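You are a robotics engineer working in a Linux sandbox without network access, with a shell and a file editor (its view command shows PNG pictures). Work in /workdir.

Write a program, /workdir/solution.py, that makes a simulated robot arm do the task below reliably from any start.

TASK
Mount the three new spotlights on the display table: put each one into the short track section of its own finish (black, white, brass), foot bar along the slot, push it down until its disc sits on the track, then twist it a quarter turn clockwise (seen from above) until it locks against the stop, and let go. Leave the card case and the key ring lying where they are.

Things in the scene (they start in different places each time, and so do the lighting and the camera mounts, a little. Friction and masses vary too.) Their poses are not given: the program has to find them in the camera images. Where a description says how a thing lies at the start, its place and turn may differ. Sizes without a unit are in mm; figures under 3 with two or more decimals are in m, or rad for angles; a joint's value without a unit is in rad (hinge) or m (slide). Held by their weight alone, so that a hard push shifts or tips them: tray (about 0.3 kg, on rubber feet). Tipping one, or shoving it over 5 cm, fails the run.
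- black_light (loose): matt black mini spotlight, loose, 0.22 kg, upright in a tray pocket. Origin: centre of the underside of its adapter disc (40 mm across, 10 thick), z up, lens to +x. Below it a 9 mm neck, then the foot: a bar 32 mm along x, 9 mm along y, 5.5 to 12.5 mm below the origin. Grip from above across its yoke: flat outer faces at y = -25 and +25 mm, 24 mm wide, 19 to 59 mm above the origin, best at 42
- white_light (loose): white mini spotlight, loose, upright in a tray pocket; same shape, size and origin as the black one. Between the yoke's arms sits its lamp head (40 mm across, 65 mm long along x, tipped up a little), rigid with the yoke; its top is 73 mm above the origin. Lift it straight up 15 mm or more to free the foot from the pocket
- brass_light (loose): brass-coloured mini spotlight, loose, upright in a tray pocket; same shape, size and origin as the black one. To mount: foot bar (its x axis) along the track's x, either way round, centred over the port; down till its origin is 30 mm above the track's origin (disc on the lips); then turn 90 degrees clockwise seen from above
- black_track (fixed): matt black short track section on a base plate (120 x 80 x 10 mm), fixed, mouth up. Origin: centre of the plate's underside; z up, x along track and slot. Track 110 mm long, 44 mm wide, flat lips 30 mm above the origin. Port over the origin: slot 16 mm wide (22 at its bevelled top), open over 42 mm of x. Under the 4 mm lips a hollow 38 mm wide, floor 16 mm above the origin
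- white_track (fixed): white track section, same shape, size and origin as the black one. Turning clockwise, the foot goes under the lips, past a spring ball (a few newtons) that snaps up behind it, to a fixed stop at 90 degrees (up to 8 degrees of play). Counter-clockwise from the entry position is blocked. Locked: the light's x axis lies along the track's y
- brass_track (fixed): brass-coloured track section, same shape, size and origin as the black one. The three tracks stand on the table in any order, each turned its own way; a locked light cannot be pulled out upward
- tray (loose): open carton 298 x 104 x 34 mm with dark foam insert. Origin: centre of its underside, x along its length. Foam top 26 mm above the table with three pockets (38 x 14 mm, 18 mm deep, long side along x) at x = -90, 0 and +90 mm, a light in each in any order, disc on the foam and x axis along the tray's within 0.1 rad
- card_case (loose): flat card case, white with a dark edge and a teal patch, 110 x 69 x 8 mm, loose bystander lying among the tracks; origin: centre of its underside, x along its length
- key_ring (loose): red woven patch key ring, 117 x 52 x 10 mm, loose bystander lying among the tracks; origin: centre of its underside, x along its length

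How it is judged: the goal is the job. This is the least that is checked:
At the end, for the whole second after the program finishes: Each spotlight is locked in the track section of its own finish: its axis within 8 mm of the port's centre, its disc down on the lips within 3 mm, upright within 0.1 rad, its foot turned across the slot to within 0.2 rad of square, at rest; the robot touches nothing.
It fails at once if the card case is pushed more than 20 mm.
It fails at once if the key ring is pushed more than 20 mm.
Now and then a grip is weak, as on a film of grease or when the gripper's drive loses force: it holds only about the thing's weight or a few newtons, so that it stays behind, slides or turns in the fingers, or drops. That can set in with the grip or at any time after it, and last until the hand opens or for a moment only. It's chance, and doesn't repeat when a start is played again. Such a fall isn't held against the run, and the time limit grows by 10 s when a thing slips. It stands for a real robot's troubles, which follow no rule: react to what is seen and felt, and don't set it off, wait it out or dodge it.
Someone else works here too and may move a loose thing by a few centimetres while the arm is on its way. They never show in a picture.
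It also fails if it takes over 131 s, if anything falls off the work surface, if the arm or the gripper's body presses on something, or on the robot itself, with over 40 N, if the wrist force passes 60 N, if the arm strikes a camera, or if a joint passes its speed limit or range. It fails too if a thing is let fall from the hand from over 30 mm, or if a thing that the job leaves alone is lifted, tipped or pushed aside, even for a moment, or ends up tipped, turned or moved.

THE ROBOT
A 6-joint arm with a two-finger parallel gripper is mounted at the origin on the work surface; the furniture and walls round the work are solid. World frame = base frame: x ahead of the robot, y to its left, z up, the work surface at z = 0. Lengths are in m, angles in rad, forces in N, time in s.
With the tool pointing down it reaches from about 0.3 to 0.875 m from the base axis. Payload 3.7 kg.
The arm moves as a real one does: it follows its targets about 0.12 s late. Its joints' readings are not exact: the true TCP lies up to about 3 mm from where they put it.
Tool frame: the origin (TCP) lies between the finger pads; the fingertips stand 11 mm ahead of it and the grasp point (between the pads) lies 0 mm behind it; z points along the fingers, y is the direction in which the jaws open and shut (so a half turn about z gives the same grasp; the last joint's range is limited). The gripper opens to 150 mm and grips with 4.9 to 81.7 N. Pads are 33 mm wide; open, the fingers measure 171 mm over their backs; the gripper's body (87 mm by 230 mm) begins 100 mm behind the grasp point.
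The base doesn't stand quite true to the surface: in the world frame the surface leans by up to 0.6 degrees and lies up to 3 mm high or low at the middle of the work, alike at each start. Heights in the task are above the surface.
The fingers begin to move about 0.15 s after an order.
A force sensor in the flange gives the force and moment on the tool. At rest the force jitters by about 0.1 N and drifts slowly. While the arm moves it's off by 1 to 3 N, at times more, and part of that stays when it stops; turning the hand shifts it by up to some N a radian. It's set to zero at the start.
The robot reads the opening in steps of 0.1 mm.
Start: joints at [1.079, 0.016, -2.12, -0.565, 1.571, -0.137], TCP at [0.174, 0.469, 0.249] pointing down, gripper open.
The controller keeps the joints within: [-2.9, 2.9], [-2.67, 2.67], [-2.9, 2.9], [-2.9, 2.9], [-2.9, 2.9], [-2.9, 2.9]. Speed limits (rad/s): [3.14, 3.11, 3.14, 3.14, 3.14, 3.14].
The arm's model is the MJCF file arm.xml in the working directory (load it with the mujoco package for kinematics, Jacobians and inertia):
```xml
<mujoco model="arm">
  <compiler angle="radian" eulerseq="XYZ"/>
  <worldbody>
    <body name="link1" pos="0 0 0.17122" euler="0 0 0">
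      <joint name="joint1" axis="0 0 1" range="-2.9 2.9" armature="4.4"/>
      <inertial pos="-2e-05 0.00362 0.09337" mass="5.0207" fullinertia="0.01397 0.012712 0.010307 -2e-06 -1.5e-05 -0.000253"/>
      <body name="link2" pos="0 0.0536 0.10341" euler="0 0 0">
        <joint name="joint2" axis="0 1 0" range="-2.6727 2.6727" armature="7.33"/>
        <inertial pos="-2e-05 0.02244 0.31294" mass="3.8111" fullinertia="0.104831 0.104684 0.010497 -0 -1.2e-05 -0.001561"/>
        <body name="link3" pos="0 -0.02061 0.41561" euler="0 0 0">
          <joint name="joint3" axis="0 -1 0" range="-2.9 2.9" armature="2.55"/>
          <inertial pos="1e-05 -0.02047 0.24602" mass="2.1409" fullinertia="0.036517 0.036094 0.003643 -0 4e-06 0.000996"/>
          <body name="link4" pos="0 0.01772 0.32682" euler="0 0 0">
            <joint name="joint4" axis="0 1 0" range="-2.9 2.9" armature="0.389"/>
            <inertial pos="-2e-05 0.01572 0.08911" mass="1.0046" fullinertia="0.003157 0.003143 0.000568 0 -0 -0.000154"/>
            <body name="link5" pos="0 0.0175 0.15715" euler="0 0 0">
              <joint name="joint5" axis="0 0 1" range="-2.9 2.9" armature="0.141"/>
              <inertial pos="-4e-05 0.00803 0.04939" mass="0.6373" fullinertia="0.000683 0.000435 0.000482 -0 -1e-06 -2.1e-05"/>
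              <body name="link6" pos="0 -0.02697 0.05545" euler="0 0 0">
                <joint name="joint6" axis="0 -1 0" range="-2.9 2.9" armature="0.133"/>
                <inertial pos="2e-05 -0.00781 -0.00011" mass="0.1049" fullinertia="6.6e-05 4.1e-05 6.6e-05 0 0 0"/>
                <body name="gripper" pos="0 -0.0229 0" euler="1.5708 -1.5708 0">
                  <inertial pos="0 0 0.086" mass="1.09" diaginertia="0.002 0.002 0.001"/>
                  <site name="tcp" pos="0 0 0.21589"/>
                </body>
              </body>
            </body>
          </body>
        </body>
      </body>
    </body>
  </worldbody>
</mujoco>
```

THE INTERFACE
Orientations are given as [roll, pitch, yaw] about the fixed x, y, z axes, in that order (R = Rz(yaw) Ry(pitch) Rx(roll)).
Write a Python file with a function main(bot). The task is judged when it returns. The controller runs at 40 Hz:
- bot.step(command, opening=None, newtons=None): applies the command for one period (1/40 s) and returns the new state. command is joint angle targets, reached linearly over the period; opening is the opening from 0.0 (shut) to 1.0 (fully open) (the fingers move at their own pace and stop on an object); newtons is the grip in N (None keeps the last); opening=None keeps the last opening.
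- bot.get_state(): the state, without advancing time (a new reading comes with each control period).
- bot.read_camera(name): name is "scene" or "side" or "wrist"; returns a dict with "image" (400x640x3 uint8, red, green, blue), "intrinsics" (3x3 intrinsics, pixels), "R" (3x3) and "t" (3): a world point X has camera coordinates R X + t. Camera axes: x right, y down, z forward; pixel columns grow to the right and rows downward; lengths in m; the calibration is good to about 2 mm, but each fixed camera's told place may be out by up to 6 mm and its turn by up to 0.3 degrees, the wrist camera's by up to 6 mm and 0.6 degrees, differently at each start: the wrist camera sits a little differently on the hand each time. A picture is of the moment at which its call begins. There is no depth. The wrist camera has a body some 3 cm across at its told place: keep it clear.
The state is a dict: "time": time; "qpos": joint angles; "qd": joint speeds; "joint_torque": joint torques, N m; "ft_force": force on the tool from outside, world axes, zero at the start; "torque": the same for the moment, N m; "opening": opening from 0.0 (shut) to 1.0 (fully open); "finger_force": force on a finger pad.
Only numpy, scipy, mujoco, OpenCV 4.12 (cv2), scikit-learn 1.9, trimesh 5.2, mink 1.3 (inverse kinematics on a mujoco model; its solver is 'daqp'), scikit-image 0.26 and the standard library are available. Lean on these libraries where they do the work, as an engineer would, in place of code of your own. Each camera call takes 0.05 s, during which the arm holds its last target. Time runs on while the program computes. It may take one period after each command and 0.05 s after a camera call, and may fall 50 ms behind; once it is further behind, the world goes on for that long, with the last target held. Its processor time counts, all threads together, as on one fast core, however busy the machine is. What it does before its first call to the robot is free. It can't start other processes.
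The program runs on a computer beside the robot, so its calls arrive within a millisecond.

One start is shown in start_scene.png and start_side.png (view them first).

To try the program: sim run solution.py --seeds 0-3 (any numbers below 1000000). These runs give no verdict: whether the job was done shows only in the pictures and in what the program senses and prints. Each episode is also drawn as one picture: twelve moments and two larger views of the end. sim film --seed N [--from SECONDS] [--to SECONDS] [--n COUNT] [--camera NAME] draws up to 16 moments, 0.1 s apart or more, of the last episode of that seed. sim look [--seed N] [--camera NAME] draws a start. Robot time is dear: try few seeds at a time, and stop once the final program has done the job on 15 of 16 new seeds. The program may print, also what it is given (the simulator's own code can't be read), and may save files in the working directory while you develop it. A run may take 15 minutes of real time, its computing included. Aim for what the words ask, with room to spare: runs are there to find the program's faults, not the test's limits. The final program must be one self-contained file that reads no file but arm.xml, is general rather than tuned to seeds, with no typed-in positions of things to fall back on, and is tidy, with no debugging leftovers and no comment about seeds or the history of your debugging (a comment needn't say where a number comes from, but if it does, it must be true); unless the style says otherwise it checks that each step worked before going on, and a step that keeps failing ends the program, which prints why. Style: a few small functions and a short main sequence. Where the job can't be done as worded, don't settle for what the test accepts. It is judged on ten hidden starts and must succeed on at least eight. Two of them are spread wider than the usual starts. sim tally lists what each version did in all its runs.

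View /workdir/start_scene.png

View /workdir/start_side.png

```bash
cd /workdir; ls -la; cat arm.xml | head -5; sim --help; sim run --help; sim look --help; nproc
```

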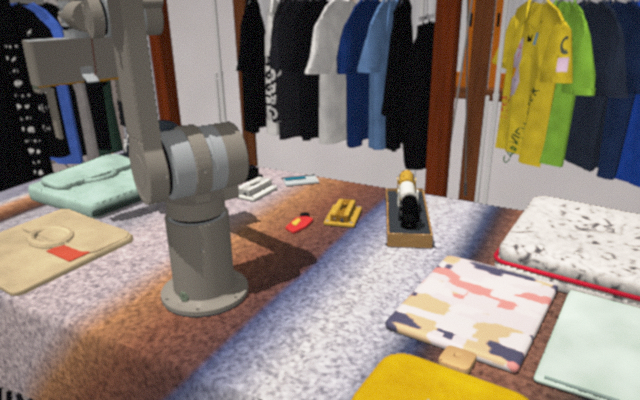

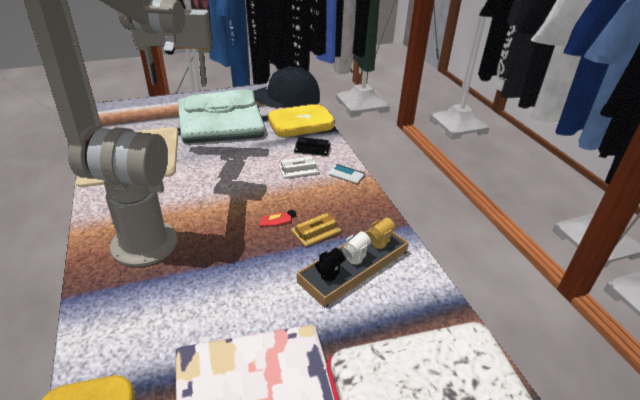

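```text
total 864
drwxr-xr-x  3 agent agent   4096 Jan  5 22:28 .
drwxr-xr-x 23 root  root    4096 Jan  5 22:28 ..
-rw-r--r--  1 agent agent   2086 Jan  1  1970 arm.xml
drwxr-xr-x  2 agent agent   4096 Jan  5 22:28 pics
-rw-r--r--  1 agent agent 457333 Jan  1  1970 start_scene.png
-rw-r--r--  1 agent agent 405621 Jan  1  1970 start_side.png
<mujoco model="arm">
  <compiler angle="radian" eulerseq="XYZ"/>
  <worldbody>
    <body name="link1" pos="0 0 0.17122" euler="0 0 0">
      <joint name="joint1" axis="0 0 1" range="-2.9 2.9" armature="4.4"/>
usage: sim [-h] {run,look,film,tally} ...

positional arguments:
  {run,look,film,tally}

options:
  -h, --help            show this help message and exit
usage: sim run [-h] [--seeds SEEDS] [--film] program

positional arguments:
  program

options:
  -h, --help     show this help message and exit
  --seeds SEEDS
  --film
usage: sim look [-h] [--seed SEED] [--camera CAMERA]

options:
  -h, --help       show this help message and exit
  --seed SEED
  --camera CAMERA
4
```

```bash
cd /workdir; sim film --help; for s in 1 2 3 4 5 6; do sim look --seed $s --camera side; done; sim look --seed 1 --camera wrist; ls pics; sim tally
```

```text
usage: sim film [-h] [--seed SEED] [--from START] [--to STOP] [--n N]
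                [--camera CAMERA]

options:
  -h, --help       show this help message and exit
  --seed SEED
  --from START
  --to STOP
  --n N
  --camera CAMERA
picture: /workdir/pics/look_1.png
picture: /workdir/pics/look_2.png
picture: /workdir/pics/look_3.png
picture: /workdir/pics/look_4.png
picture: /workdir/pics/look_5.png
picture: /workdir/pics/look_6.png
picture: /workdir/pics/look_7.png
look_1.png
look_2.png
look_3.png
look_4.png
look_5.png
look_6.png
look_7.png
no runs yet
```

```bash
cd /workdir; python -c "
import cv2,numpy as np
I=[cv2.imread(f'pics/look_{i}.png') for i in range(1,8)]
print([i.shape for i in I])
cv2.imwrite('m.png',np.vstack([np.hstack(I[0:2]),np.hstack(I[2:4]),np.hstack(I[4:6])]))"
```

View /workdir/m.png

View /workdir/pics/look_7.png

```text
[(400, 640, 3), (400, 640, 3), (400, 640, 3), (400, 640, 3), (400, 640, 3), (400, 640, 3), (400, 640, 3)]
```

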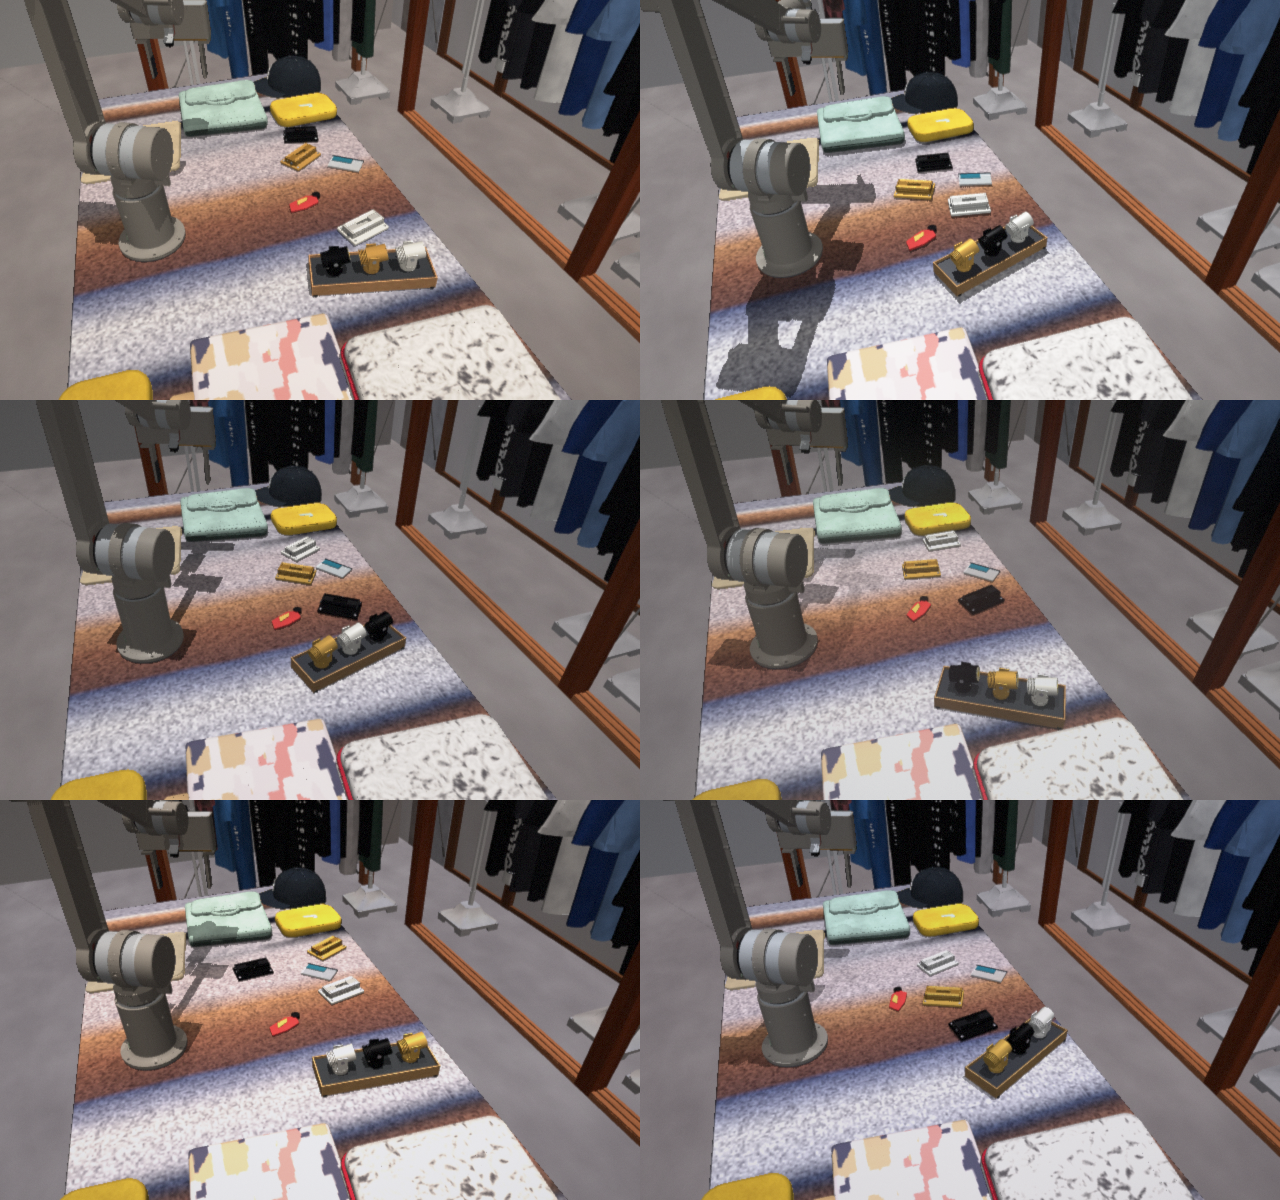

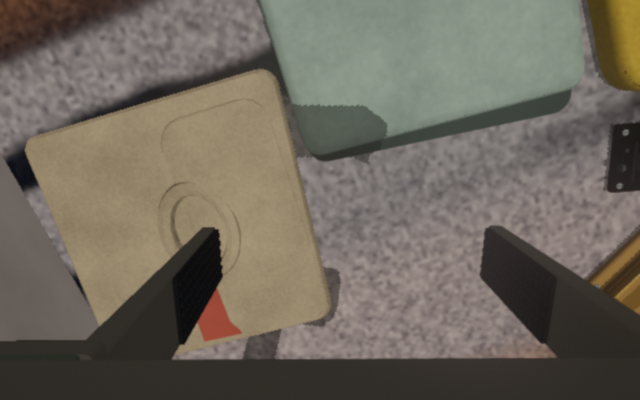

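```bash
cd /workdir; mkdir -p dev; cat > dev/p0.py <<'E'
import numpy as np, mujoco
np.set_printoptions(precision=4,suppress=True)
def main(bot):
    m=mujoco.MjModel.from_xml_path('arm.xml'); d=mujoco.MjData(m)
    s=bot.get_state(); print(s)
    d.qpos[:]=s['qpos']; mujoco.mj_kinematics(m,d)
    p=d.site_xpos[0]; R=d.site_xmat[0].reshape(3,3); print(p,R)
    for n in ['scene','side','wrist']:
        c=bot.read_camera(n); C=-c['R'].T@c['t']; print(n,c.keys(),c['intrinsics'],c['R'],C)
    print(R.T@(C-p), R.T@c['R'].T)
E
sim run dev/p0.py --seeds 1
```

```text
seed 1: ran (1.45 s)
  peaks (forces smoothed over 0.04 s; joint_speed as a share of its limit): {'wrist_N': 0.04, 'joint_speed': 0.0}
  printed:
    {'time': 0.0, 'qpos': array([ 1.0792,  0.0162, -2.1196, -0.5643,  1.5708, -0.1368]), 'qd': array([-0.0001, -0.0022, -0.0017,  0.    ,  0.001 ,  0.0014]), 'joint_torque': array([  0.1498, -21.1695,  18.2183,  -4.7596,   0.0113,   0.0042]), 'ft_force': array([0., 0., 0.]), 'torque': array([0.0046, 0.0031, 0.0017]), 'finger_force': 0.0, 'opening': 0.9995999999999999}
    [0.1736 0.4687 0.2493] [[ 0.3474  0.9377 -0.0004]
     [ 0.9377 -0.3474 -0.0007]
     [-0.0007 -0.0001 -1.    ]]
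    scene dict_keys(['image', 'intrinsics', 'R', 't']) [[530.9008   0.     320.6207]
     [  0.     530.9008 197.6469]
     [  0.       0.       1.    ]] [[ 0.4651 -0.8853 -0.0004]
     [-0.3079 -0.1613 -0.9377]
     [ 0.83    0.4362 -0.3476]] [-0.7008 -0.6285  0.5372]
    side dict_keys(['image', 'intrinsics', 'R', 't']) [[465.3857   0.     314.486 ]
     [  0.     465.3857 200.3411]
     [  0.       0.       1.    ]] [[ 0.9408 -0.3389 -0.0009]
     [-0.2131 -0.5896 -0.7791]
     [ 0.2635  0.7331 -0.627 ]] [ 0.1044 -1.0078  0.8591]
    wrist dict_keys(['image', 'intrinsics', 'R', 't']) [[379.0896   0.     321.606 ]
     [  0.     379.0896 200.4665]
     [  0.       0.       1.    ]] [[ 0.9372 -0.3488  0.    ]
     [-0.3376 -0.9071  0.2513]
     [-0.0876 -0.2356 -0.9679]] [0.1827 0.5536 0.445 ]
    [ 0.0826 -0.021  -0.1958] [[-0.0015 -0.9681 -0.2506]
     [ 1.     -0.0015 -0.0002]
     [-0.0001 -0.2506  0.9681]]
1 run
```

```bash
cd /workdir; mkdir -p data; cat > dev/p1.py <<'E'
import numpy as np, mujoco, pickle, time
from scipy.spatial.transform import Rotation as Rot
m=mujoco.MjModel.from_xml_path('arm.xml'); d=mujoco.MjData(m)
def fk(q):
    d.qpos[:]=q; mujoco.mj_kinematics(m,d); mujoco.mj_comPos(m,d)
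    return d.site_xpos[0].copy(), d.site_xmat[0].reshape(3,3).copy()
def ik(p,yaw,q):
    Rd=Rot.from_euler('xyz',[np.pi,0,yaw]).as_matrix(); q=q.copy(); J=np.zeros((6,6))
    for i in range(100):
        P,R=fk(q); e=np.r_[p-P,Rot.from_matrix(Rd@R.T).as_rotvec()]
        if abs(e).max()<1e-6: break
        mujoco.mj_jacSite(m,d,J[:3],J[3:],0); dq=np.linalg.solve(J,e); q+=dq*min(1,.2/abs(dq).max())
    return q
def main(bot):
    q=bot.get_state()['qpos'].copy(); out=[]
    for n in ['scene','side']: out.append((bot.read_camera(n),None))
    for p,yaw in [((.5,.3,.36),0),((.55,.1,.36),0),((.55,-.1,.36),0),((.52,-.28,.36),0),((.52,-.25,.13),0),((.52,-.25,.13),1.2),((.52,-.05,.12),0),((.5,.2,.12),0),((.52,.35,.12),0),((.52,.35,.12),2.2)]:
        g=ik(np.array(p),yaw,q); n=int(40*max(.9,abs(g-q).max()/1.2))
        for i in range(1,n+1):
            s=i/n; bot.step(q+(g-q)*s**3*(10-15*s+6*s*s))
        q=g
        for i in range(12): s=bot.step(q)
        print(np.round(s['qpos']-q,4),s['ft_force'].round(2))
        out.append((bot.read_camera('wrist'),fk(s['qpos'])))
    pickle.dump(out,open(f'data/a_{int(abs(out[0][0]["t"][0])*1e6)}.pkl','wb')); print(int(abs(out[0][0]["t"][0])*1e6))
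E
sim run dev/p1.py --seeds 1-4
```

```text
seed 1: ran (15.27 s)
  peaks (forces smoothed over 0.04 s; joint_speed as a share of its limit): {'wrist_N': 3.29, 'joint_speed': 0.71}
  printed:
    [ 0.0014 -0.0009 -0.0005 -0.0002 -0.0001 -0.0002] [-4.25  0.03  0.47]
    [0.0005 0.0006 0.0002 0.0005 0.0002 0.0002] [-4.38  0.47 -0.25]
    [ 0.0004 -0.      0.      0.     -0.0003  0.0001] [-3.82  0.43 -0.24]
    [ 0.0004 -0.0007 -0.0004 -0.0004  0.0002  0.    ] [-4.08  0.19  0.22]
    [ 0.0002  0.0004  0.0013  0.0006  0.0001 -0.0003] [-4.39  0.03 -0.25]
    [ 0.0002 -0.0001  0.0002  0.0002 -0.      0.0004] [-0.07  0.34 -0.12]
    [-0.0002 -0.0001  0.0001  0.     -0.0002 -0.0003] [-3.82 -0.29 -0.02]
    [-0.0008 -0.0005 -0.0004 -0.0006  0.0002 -0.0001] [-3.97 -0.17  0.2 ]
    [-0.0004  0.0001 -0.001  -0.     -0.0002 -0.    ] [-3.93 -0.18 -0.04]
    [-0.0004  0.0001 -0.0001 -0.     -0.      0.0002] [ 1.62  3.41 -0.38]
    230315
seed 2: ran (15.27 s)
  peaks (forces smoothed over 0.04 s; joint_speed as a share of its limit): {'wrist_N': 3.3, 'joint_speed': 0.71}
  printed:
    [ 0.0014 -0.0009 -0.0004 -0.0002 -0.0001 -0.0002] [-1.43 -0.77  0.08]
    [0.0005 0.0006 0.0002 0.0005 0.0002 0.0002] [-1.36 -0.64 -0.27]
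    [ 0.0004 -0.      0.      0.     -0.0003  0.0001] [-1.1  -0.6   0.33]
    [ 0.0004 -0.0007 -0.0004 -0.0004  0.0002  0.    ] [-1.29 -0.56  0.09]
    [ 0.0002  0.0004  0.0013  0.0006  0.0001 -0.0003] [-0.83 -1.1  -0.26]
    [ 0.0002 -0.0001  0.0002  0.0002 -0.      0.0004] [-0.22  0.02 -0.18]
    [-0.0002 -0.0001  0.0001 -0.     -0.0002 -0.0003] [-1.26 -1.22 -0.06]
    [-0.0008 -0.0005 -0.0004 -0.0006  0.0002 -0.0001] [-1.37 -1.08 -0.01]
    [-0.0004  0.0001 -0.001  -0.     -0.0002 -0.    ] [-1.11 -1.18 -0.16]
    [-0.0004  0.0001 -0.0001  0.     -0.      0.0002] [ 0.6   1.21 -0.23]
    240704
seed 3: ran (15.27 s)
  peaks (forces smoothed over 0.04 s; joint_speed as a share of its limit): {'wrist_N': 3.3, 'joint_speed': 0.71}
  printed:
    [ 0.0014 -0.0009 -0.0004 -0.0002 -0.0001 -0.0002] [-0.07 -1.34 -0.25]
    [0.0005 0.0006 0.0002 0.0005 0.0002 0.0002] [ 0.09 -1.22 -0.41]
    [ 0.0004 -0.      0.      0.     -0.0003  0.0001] [ 0.12 -0.99 -0.42]
    [ 0.0004 -0.0007 -0.0004 -0.0004  0.0002  0.    ] [ 0.24 -0.88 -0.36]
    [ 0.0002  0.0004  0.0013  0.0006  0.0001 -0.0003] [ 0.08 -1.44  0.05]
    [ 0.0002 -0.0001  0.0002  0.0002 -0.      0.0004] [ 0.05 -0.27 -0.63]
    [-0.0002 -0.0001  0.0001  0.     -0.0002 -0.0003] [-0.05 -1.57 -0.33]
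    [-0.0008 -0.0005 -0.0004 -0.0006  0.0002 -0.0001] [-0.15 -1.53  0.09]
    [-0.0004  0.0001 -0.001  -0.     -0.0002 -0.    ] [-0.02 -1.75 -0.63]
    [-0.0004  0.0001 -0.0001  0.     -0.      0.0002] [-0.94  0.1  -0.51]
    226289
seed 4: ran (15.27 s)
  peaks (forces smoothed over 0.04 s; joint_speed as a share of its limit): {'wrist_N': 3.3, 'joint_speed': 0.71}
  printed:
    [ 0.0014 -0.0009 -0.0004 -0.0002 -0.0001 -0.0002] [0.33 3.55 0.35]
    [0.0005 0.0006 0.0002 0.0005 0.0002 0.0002] [ 0.06  3.58 -0.04]
    [ 0.0004 -0.      0.      0.     -0.0003  0.0001] [ 0.2   3.56 -0.11]
    [ 0.0004 -0.0007 -0.0004 -0.0004  0.0002  0.    ] [ 0.49  3.51 -0.19]
    [ 0.0002  0.0004  0.0013  0.0006  0.0001 -0.0003] [0.07 3.1  0.21]
    [ 0.0002 -0.0001  0.0002  0.0002 -0.      0.0004] [ 0.19  0.26 -0.29]
    [-0.0002 -0.0001  0.0001  0.     -0.0002 -0.0003] [0.26 2.99 0.15]
    [-0.0008 -0.0005 -0.0004 -0.0006  0.0002 -0.0001] [-0.23  2.64  0.01]
    [-0.0004  0.0001 -0.001  -0.     -0.0002 -0.    ] [ 0.19  2.91 -0.18]
    [-0.0004  0.0001 -0.     -0.     -0.      0.0002] [ 2.6  -1.13  0.04]
    234151
seed 1 drawn, picture: /workdir/pics/film_5_1.png
seed 2 drawn, picture: /workdir/pics/film_5_2.png
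seed 3 drawn, picture: /workdir/pics/film_5_3.png
seed 4 drawn, picture: /workdir/pics/film_5_4.png
4 run
```

```bash
cd /workdir; mv data/a_230315.pkl data/a1.pkl; mv data/a_240704.pkl data/a2.pkl; mv data/a_226289.pkl data/a3.pkl; mv data/a_234151.pkl data/a4.pkl; python -c "
import cv2,numpy as np,pickle
for s in (1,2,3,4):
  D=pickle.load(open(f'data/a{s}.pkl','rb'))
  I=[c['image'][...,::-1] for c,_ in D]
  cv2.imwrite(f'm{s}.png',np.vstack([np.hstack(I[i:i+3]) for i in (0,3,6,9)]))"
```

View /workdir/m1.png

View /workdir/m2.png

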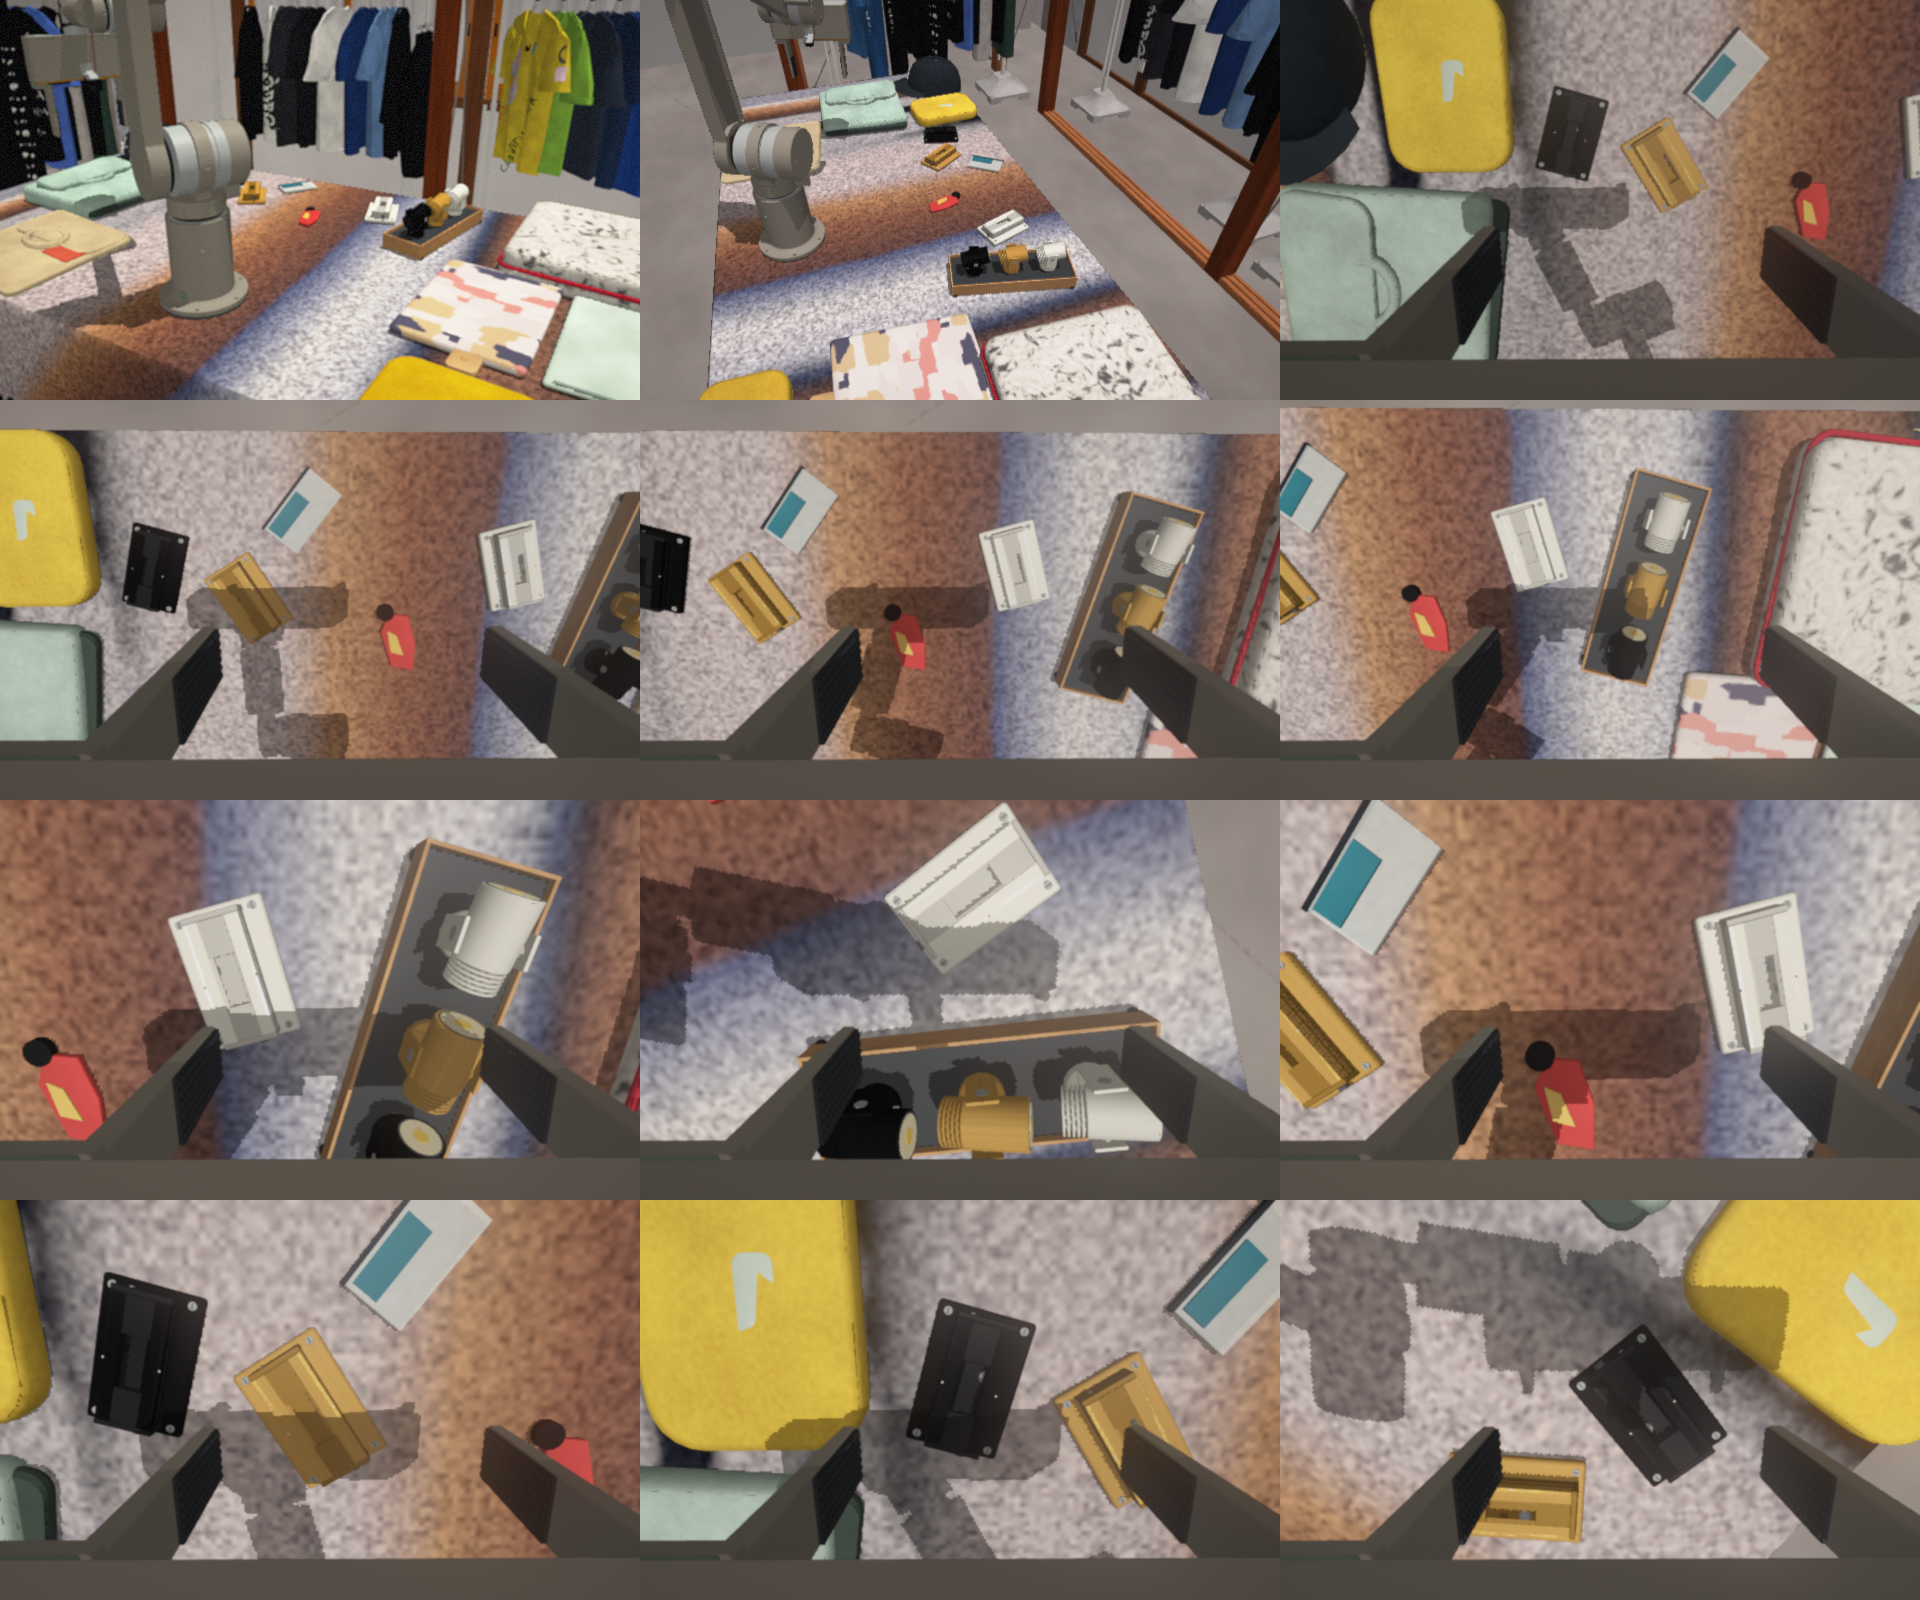

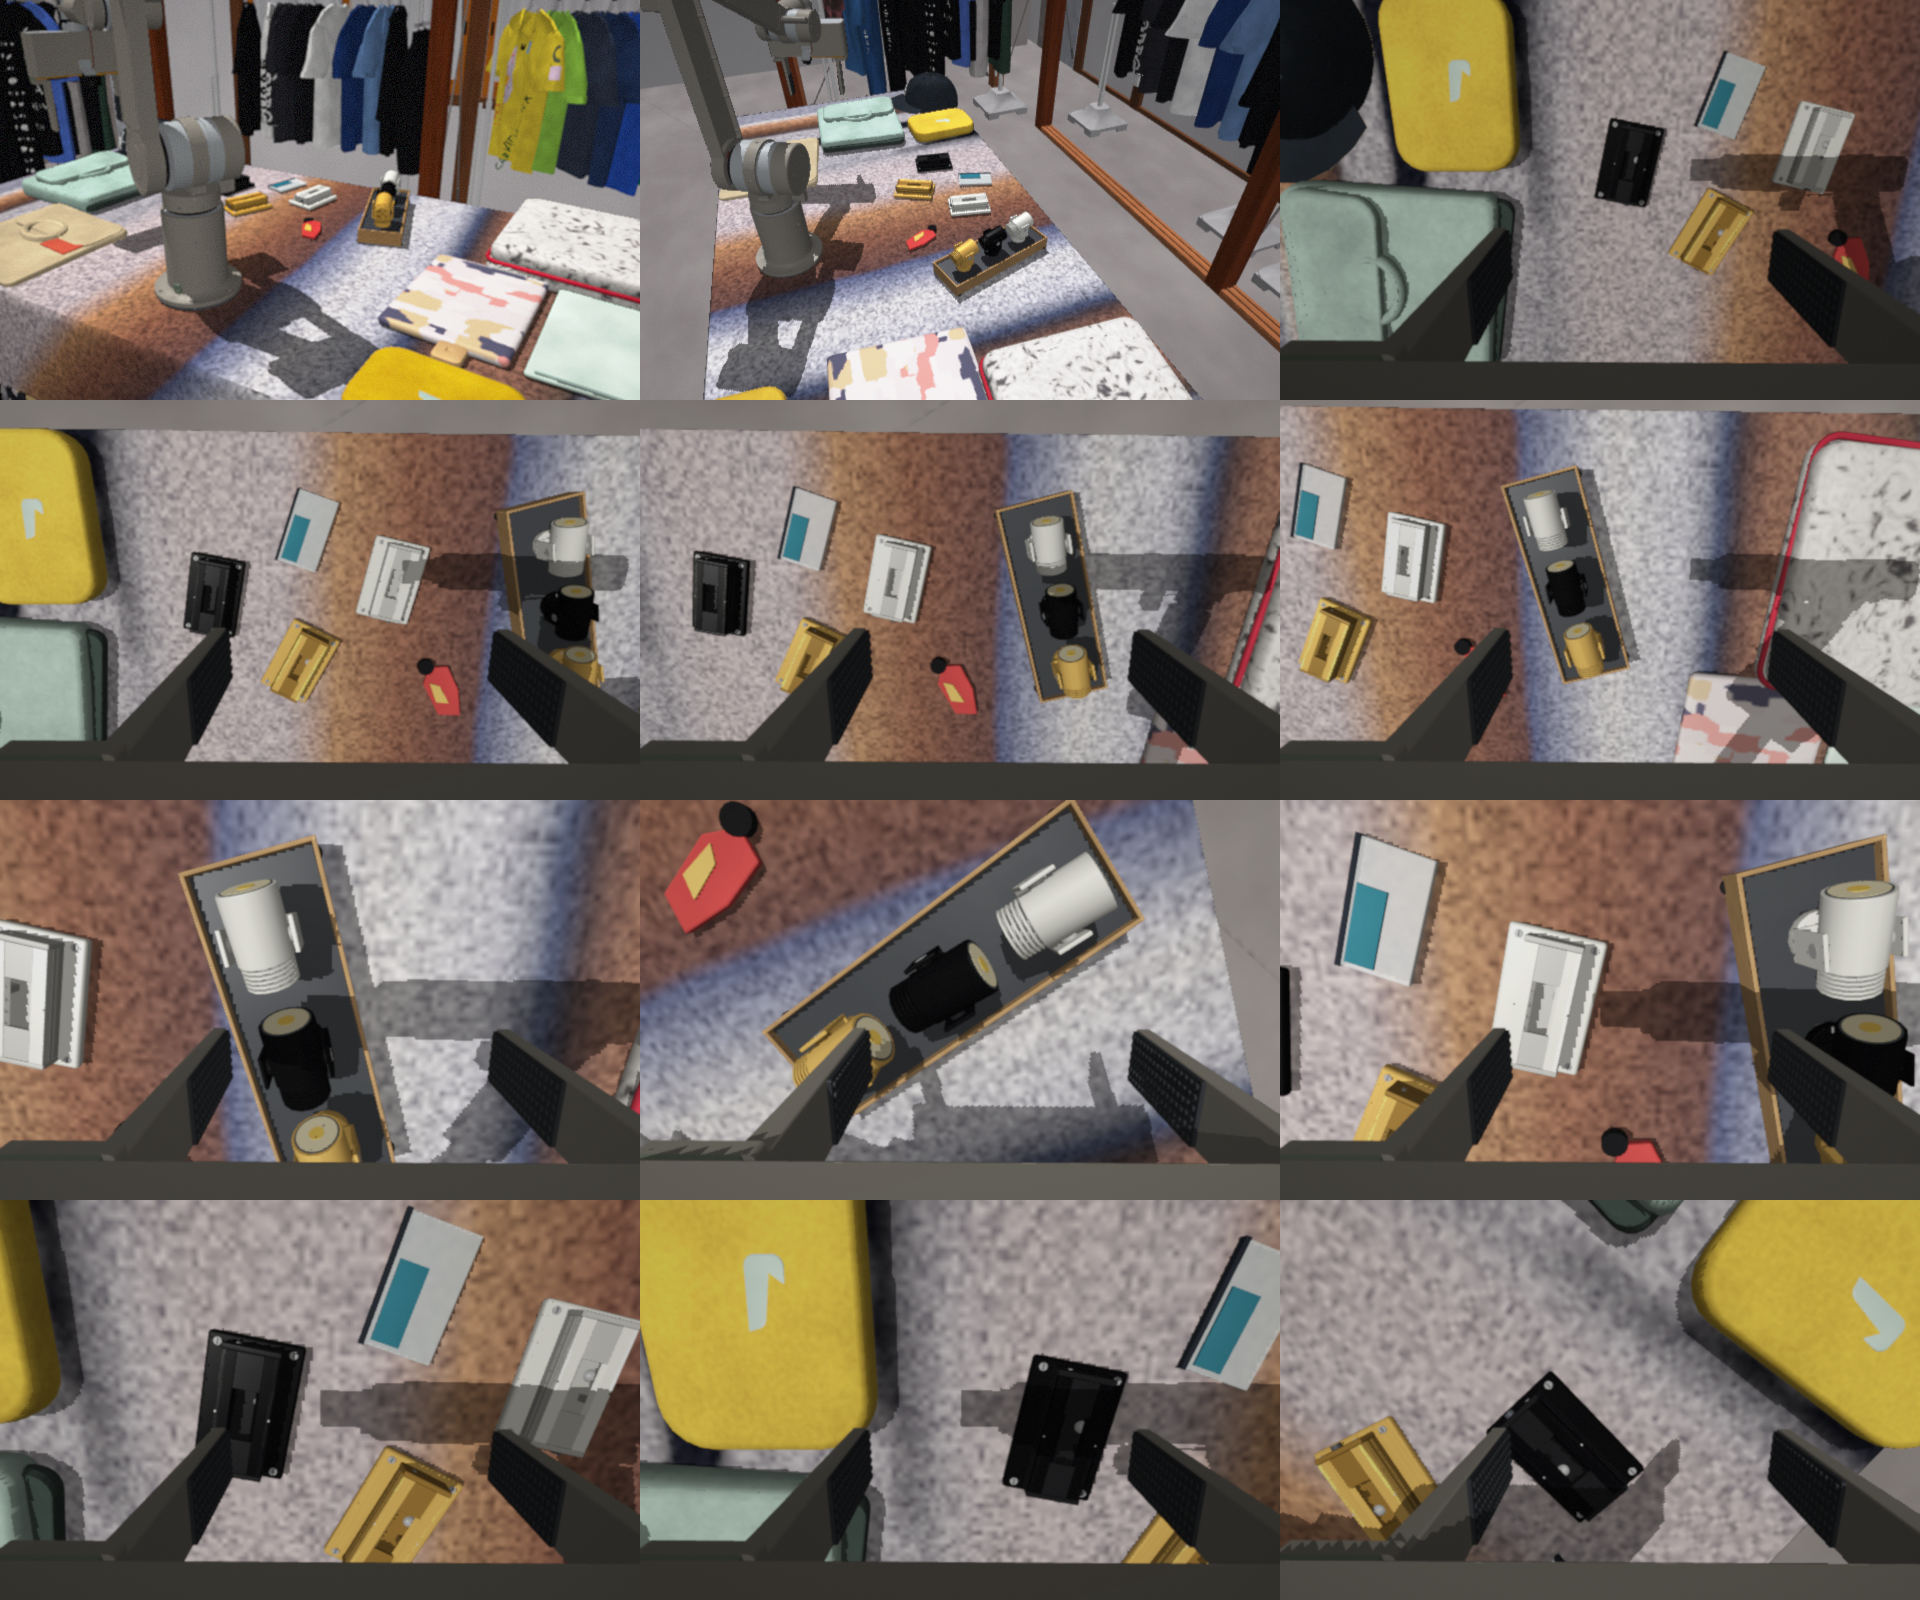

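```bash
cd /workdir; python -c "
import cv2,numpy as np,pickle
def g(s,i,x,y,w=200):
  D=pickle.load(open(f'data/a{s}.pkl','rb'))
  return cv2.resize(D[i][0]['image'][y:y+w,x:x+w,::-1],(600,600),interpolation=cv2.INTER_CUBIC)
cv2.imwrite('m.png',np.vstack([np.hstack([g(1,6,130,70),g(1,9,210,110),g(1,10,230,80)]),np.hstack([g(2,6,160,30),g(1,7,260,190),g(2,7,230,40,260)])]))"
```

View /workdir/m.png

View /workdir/m4.png

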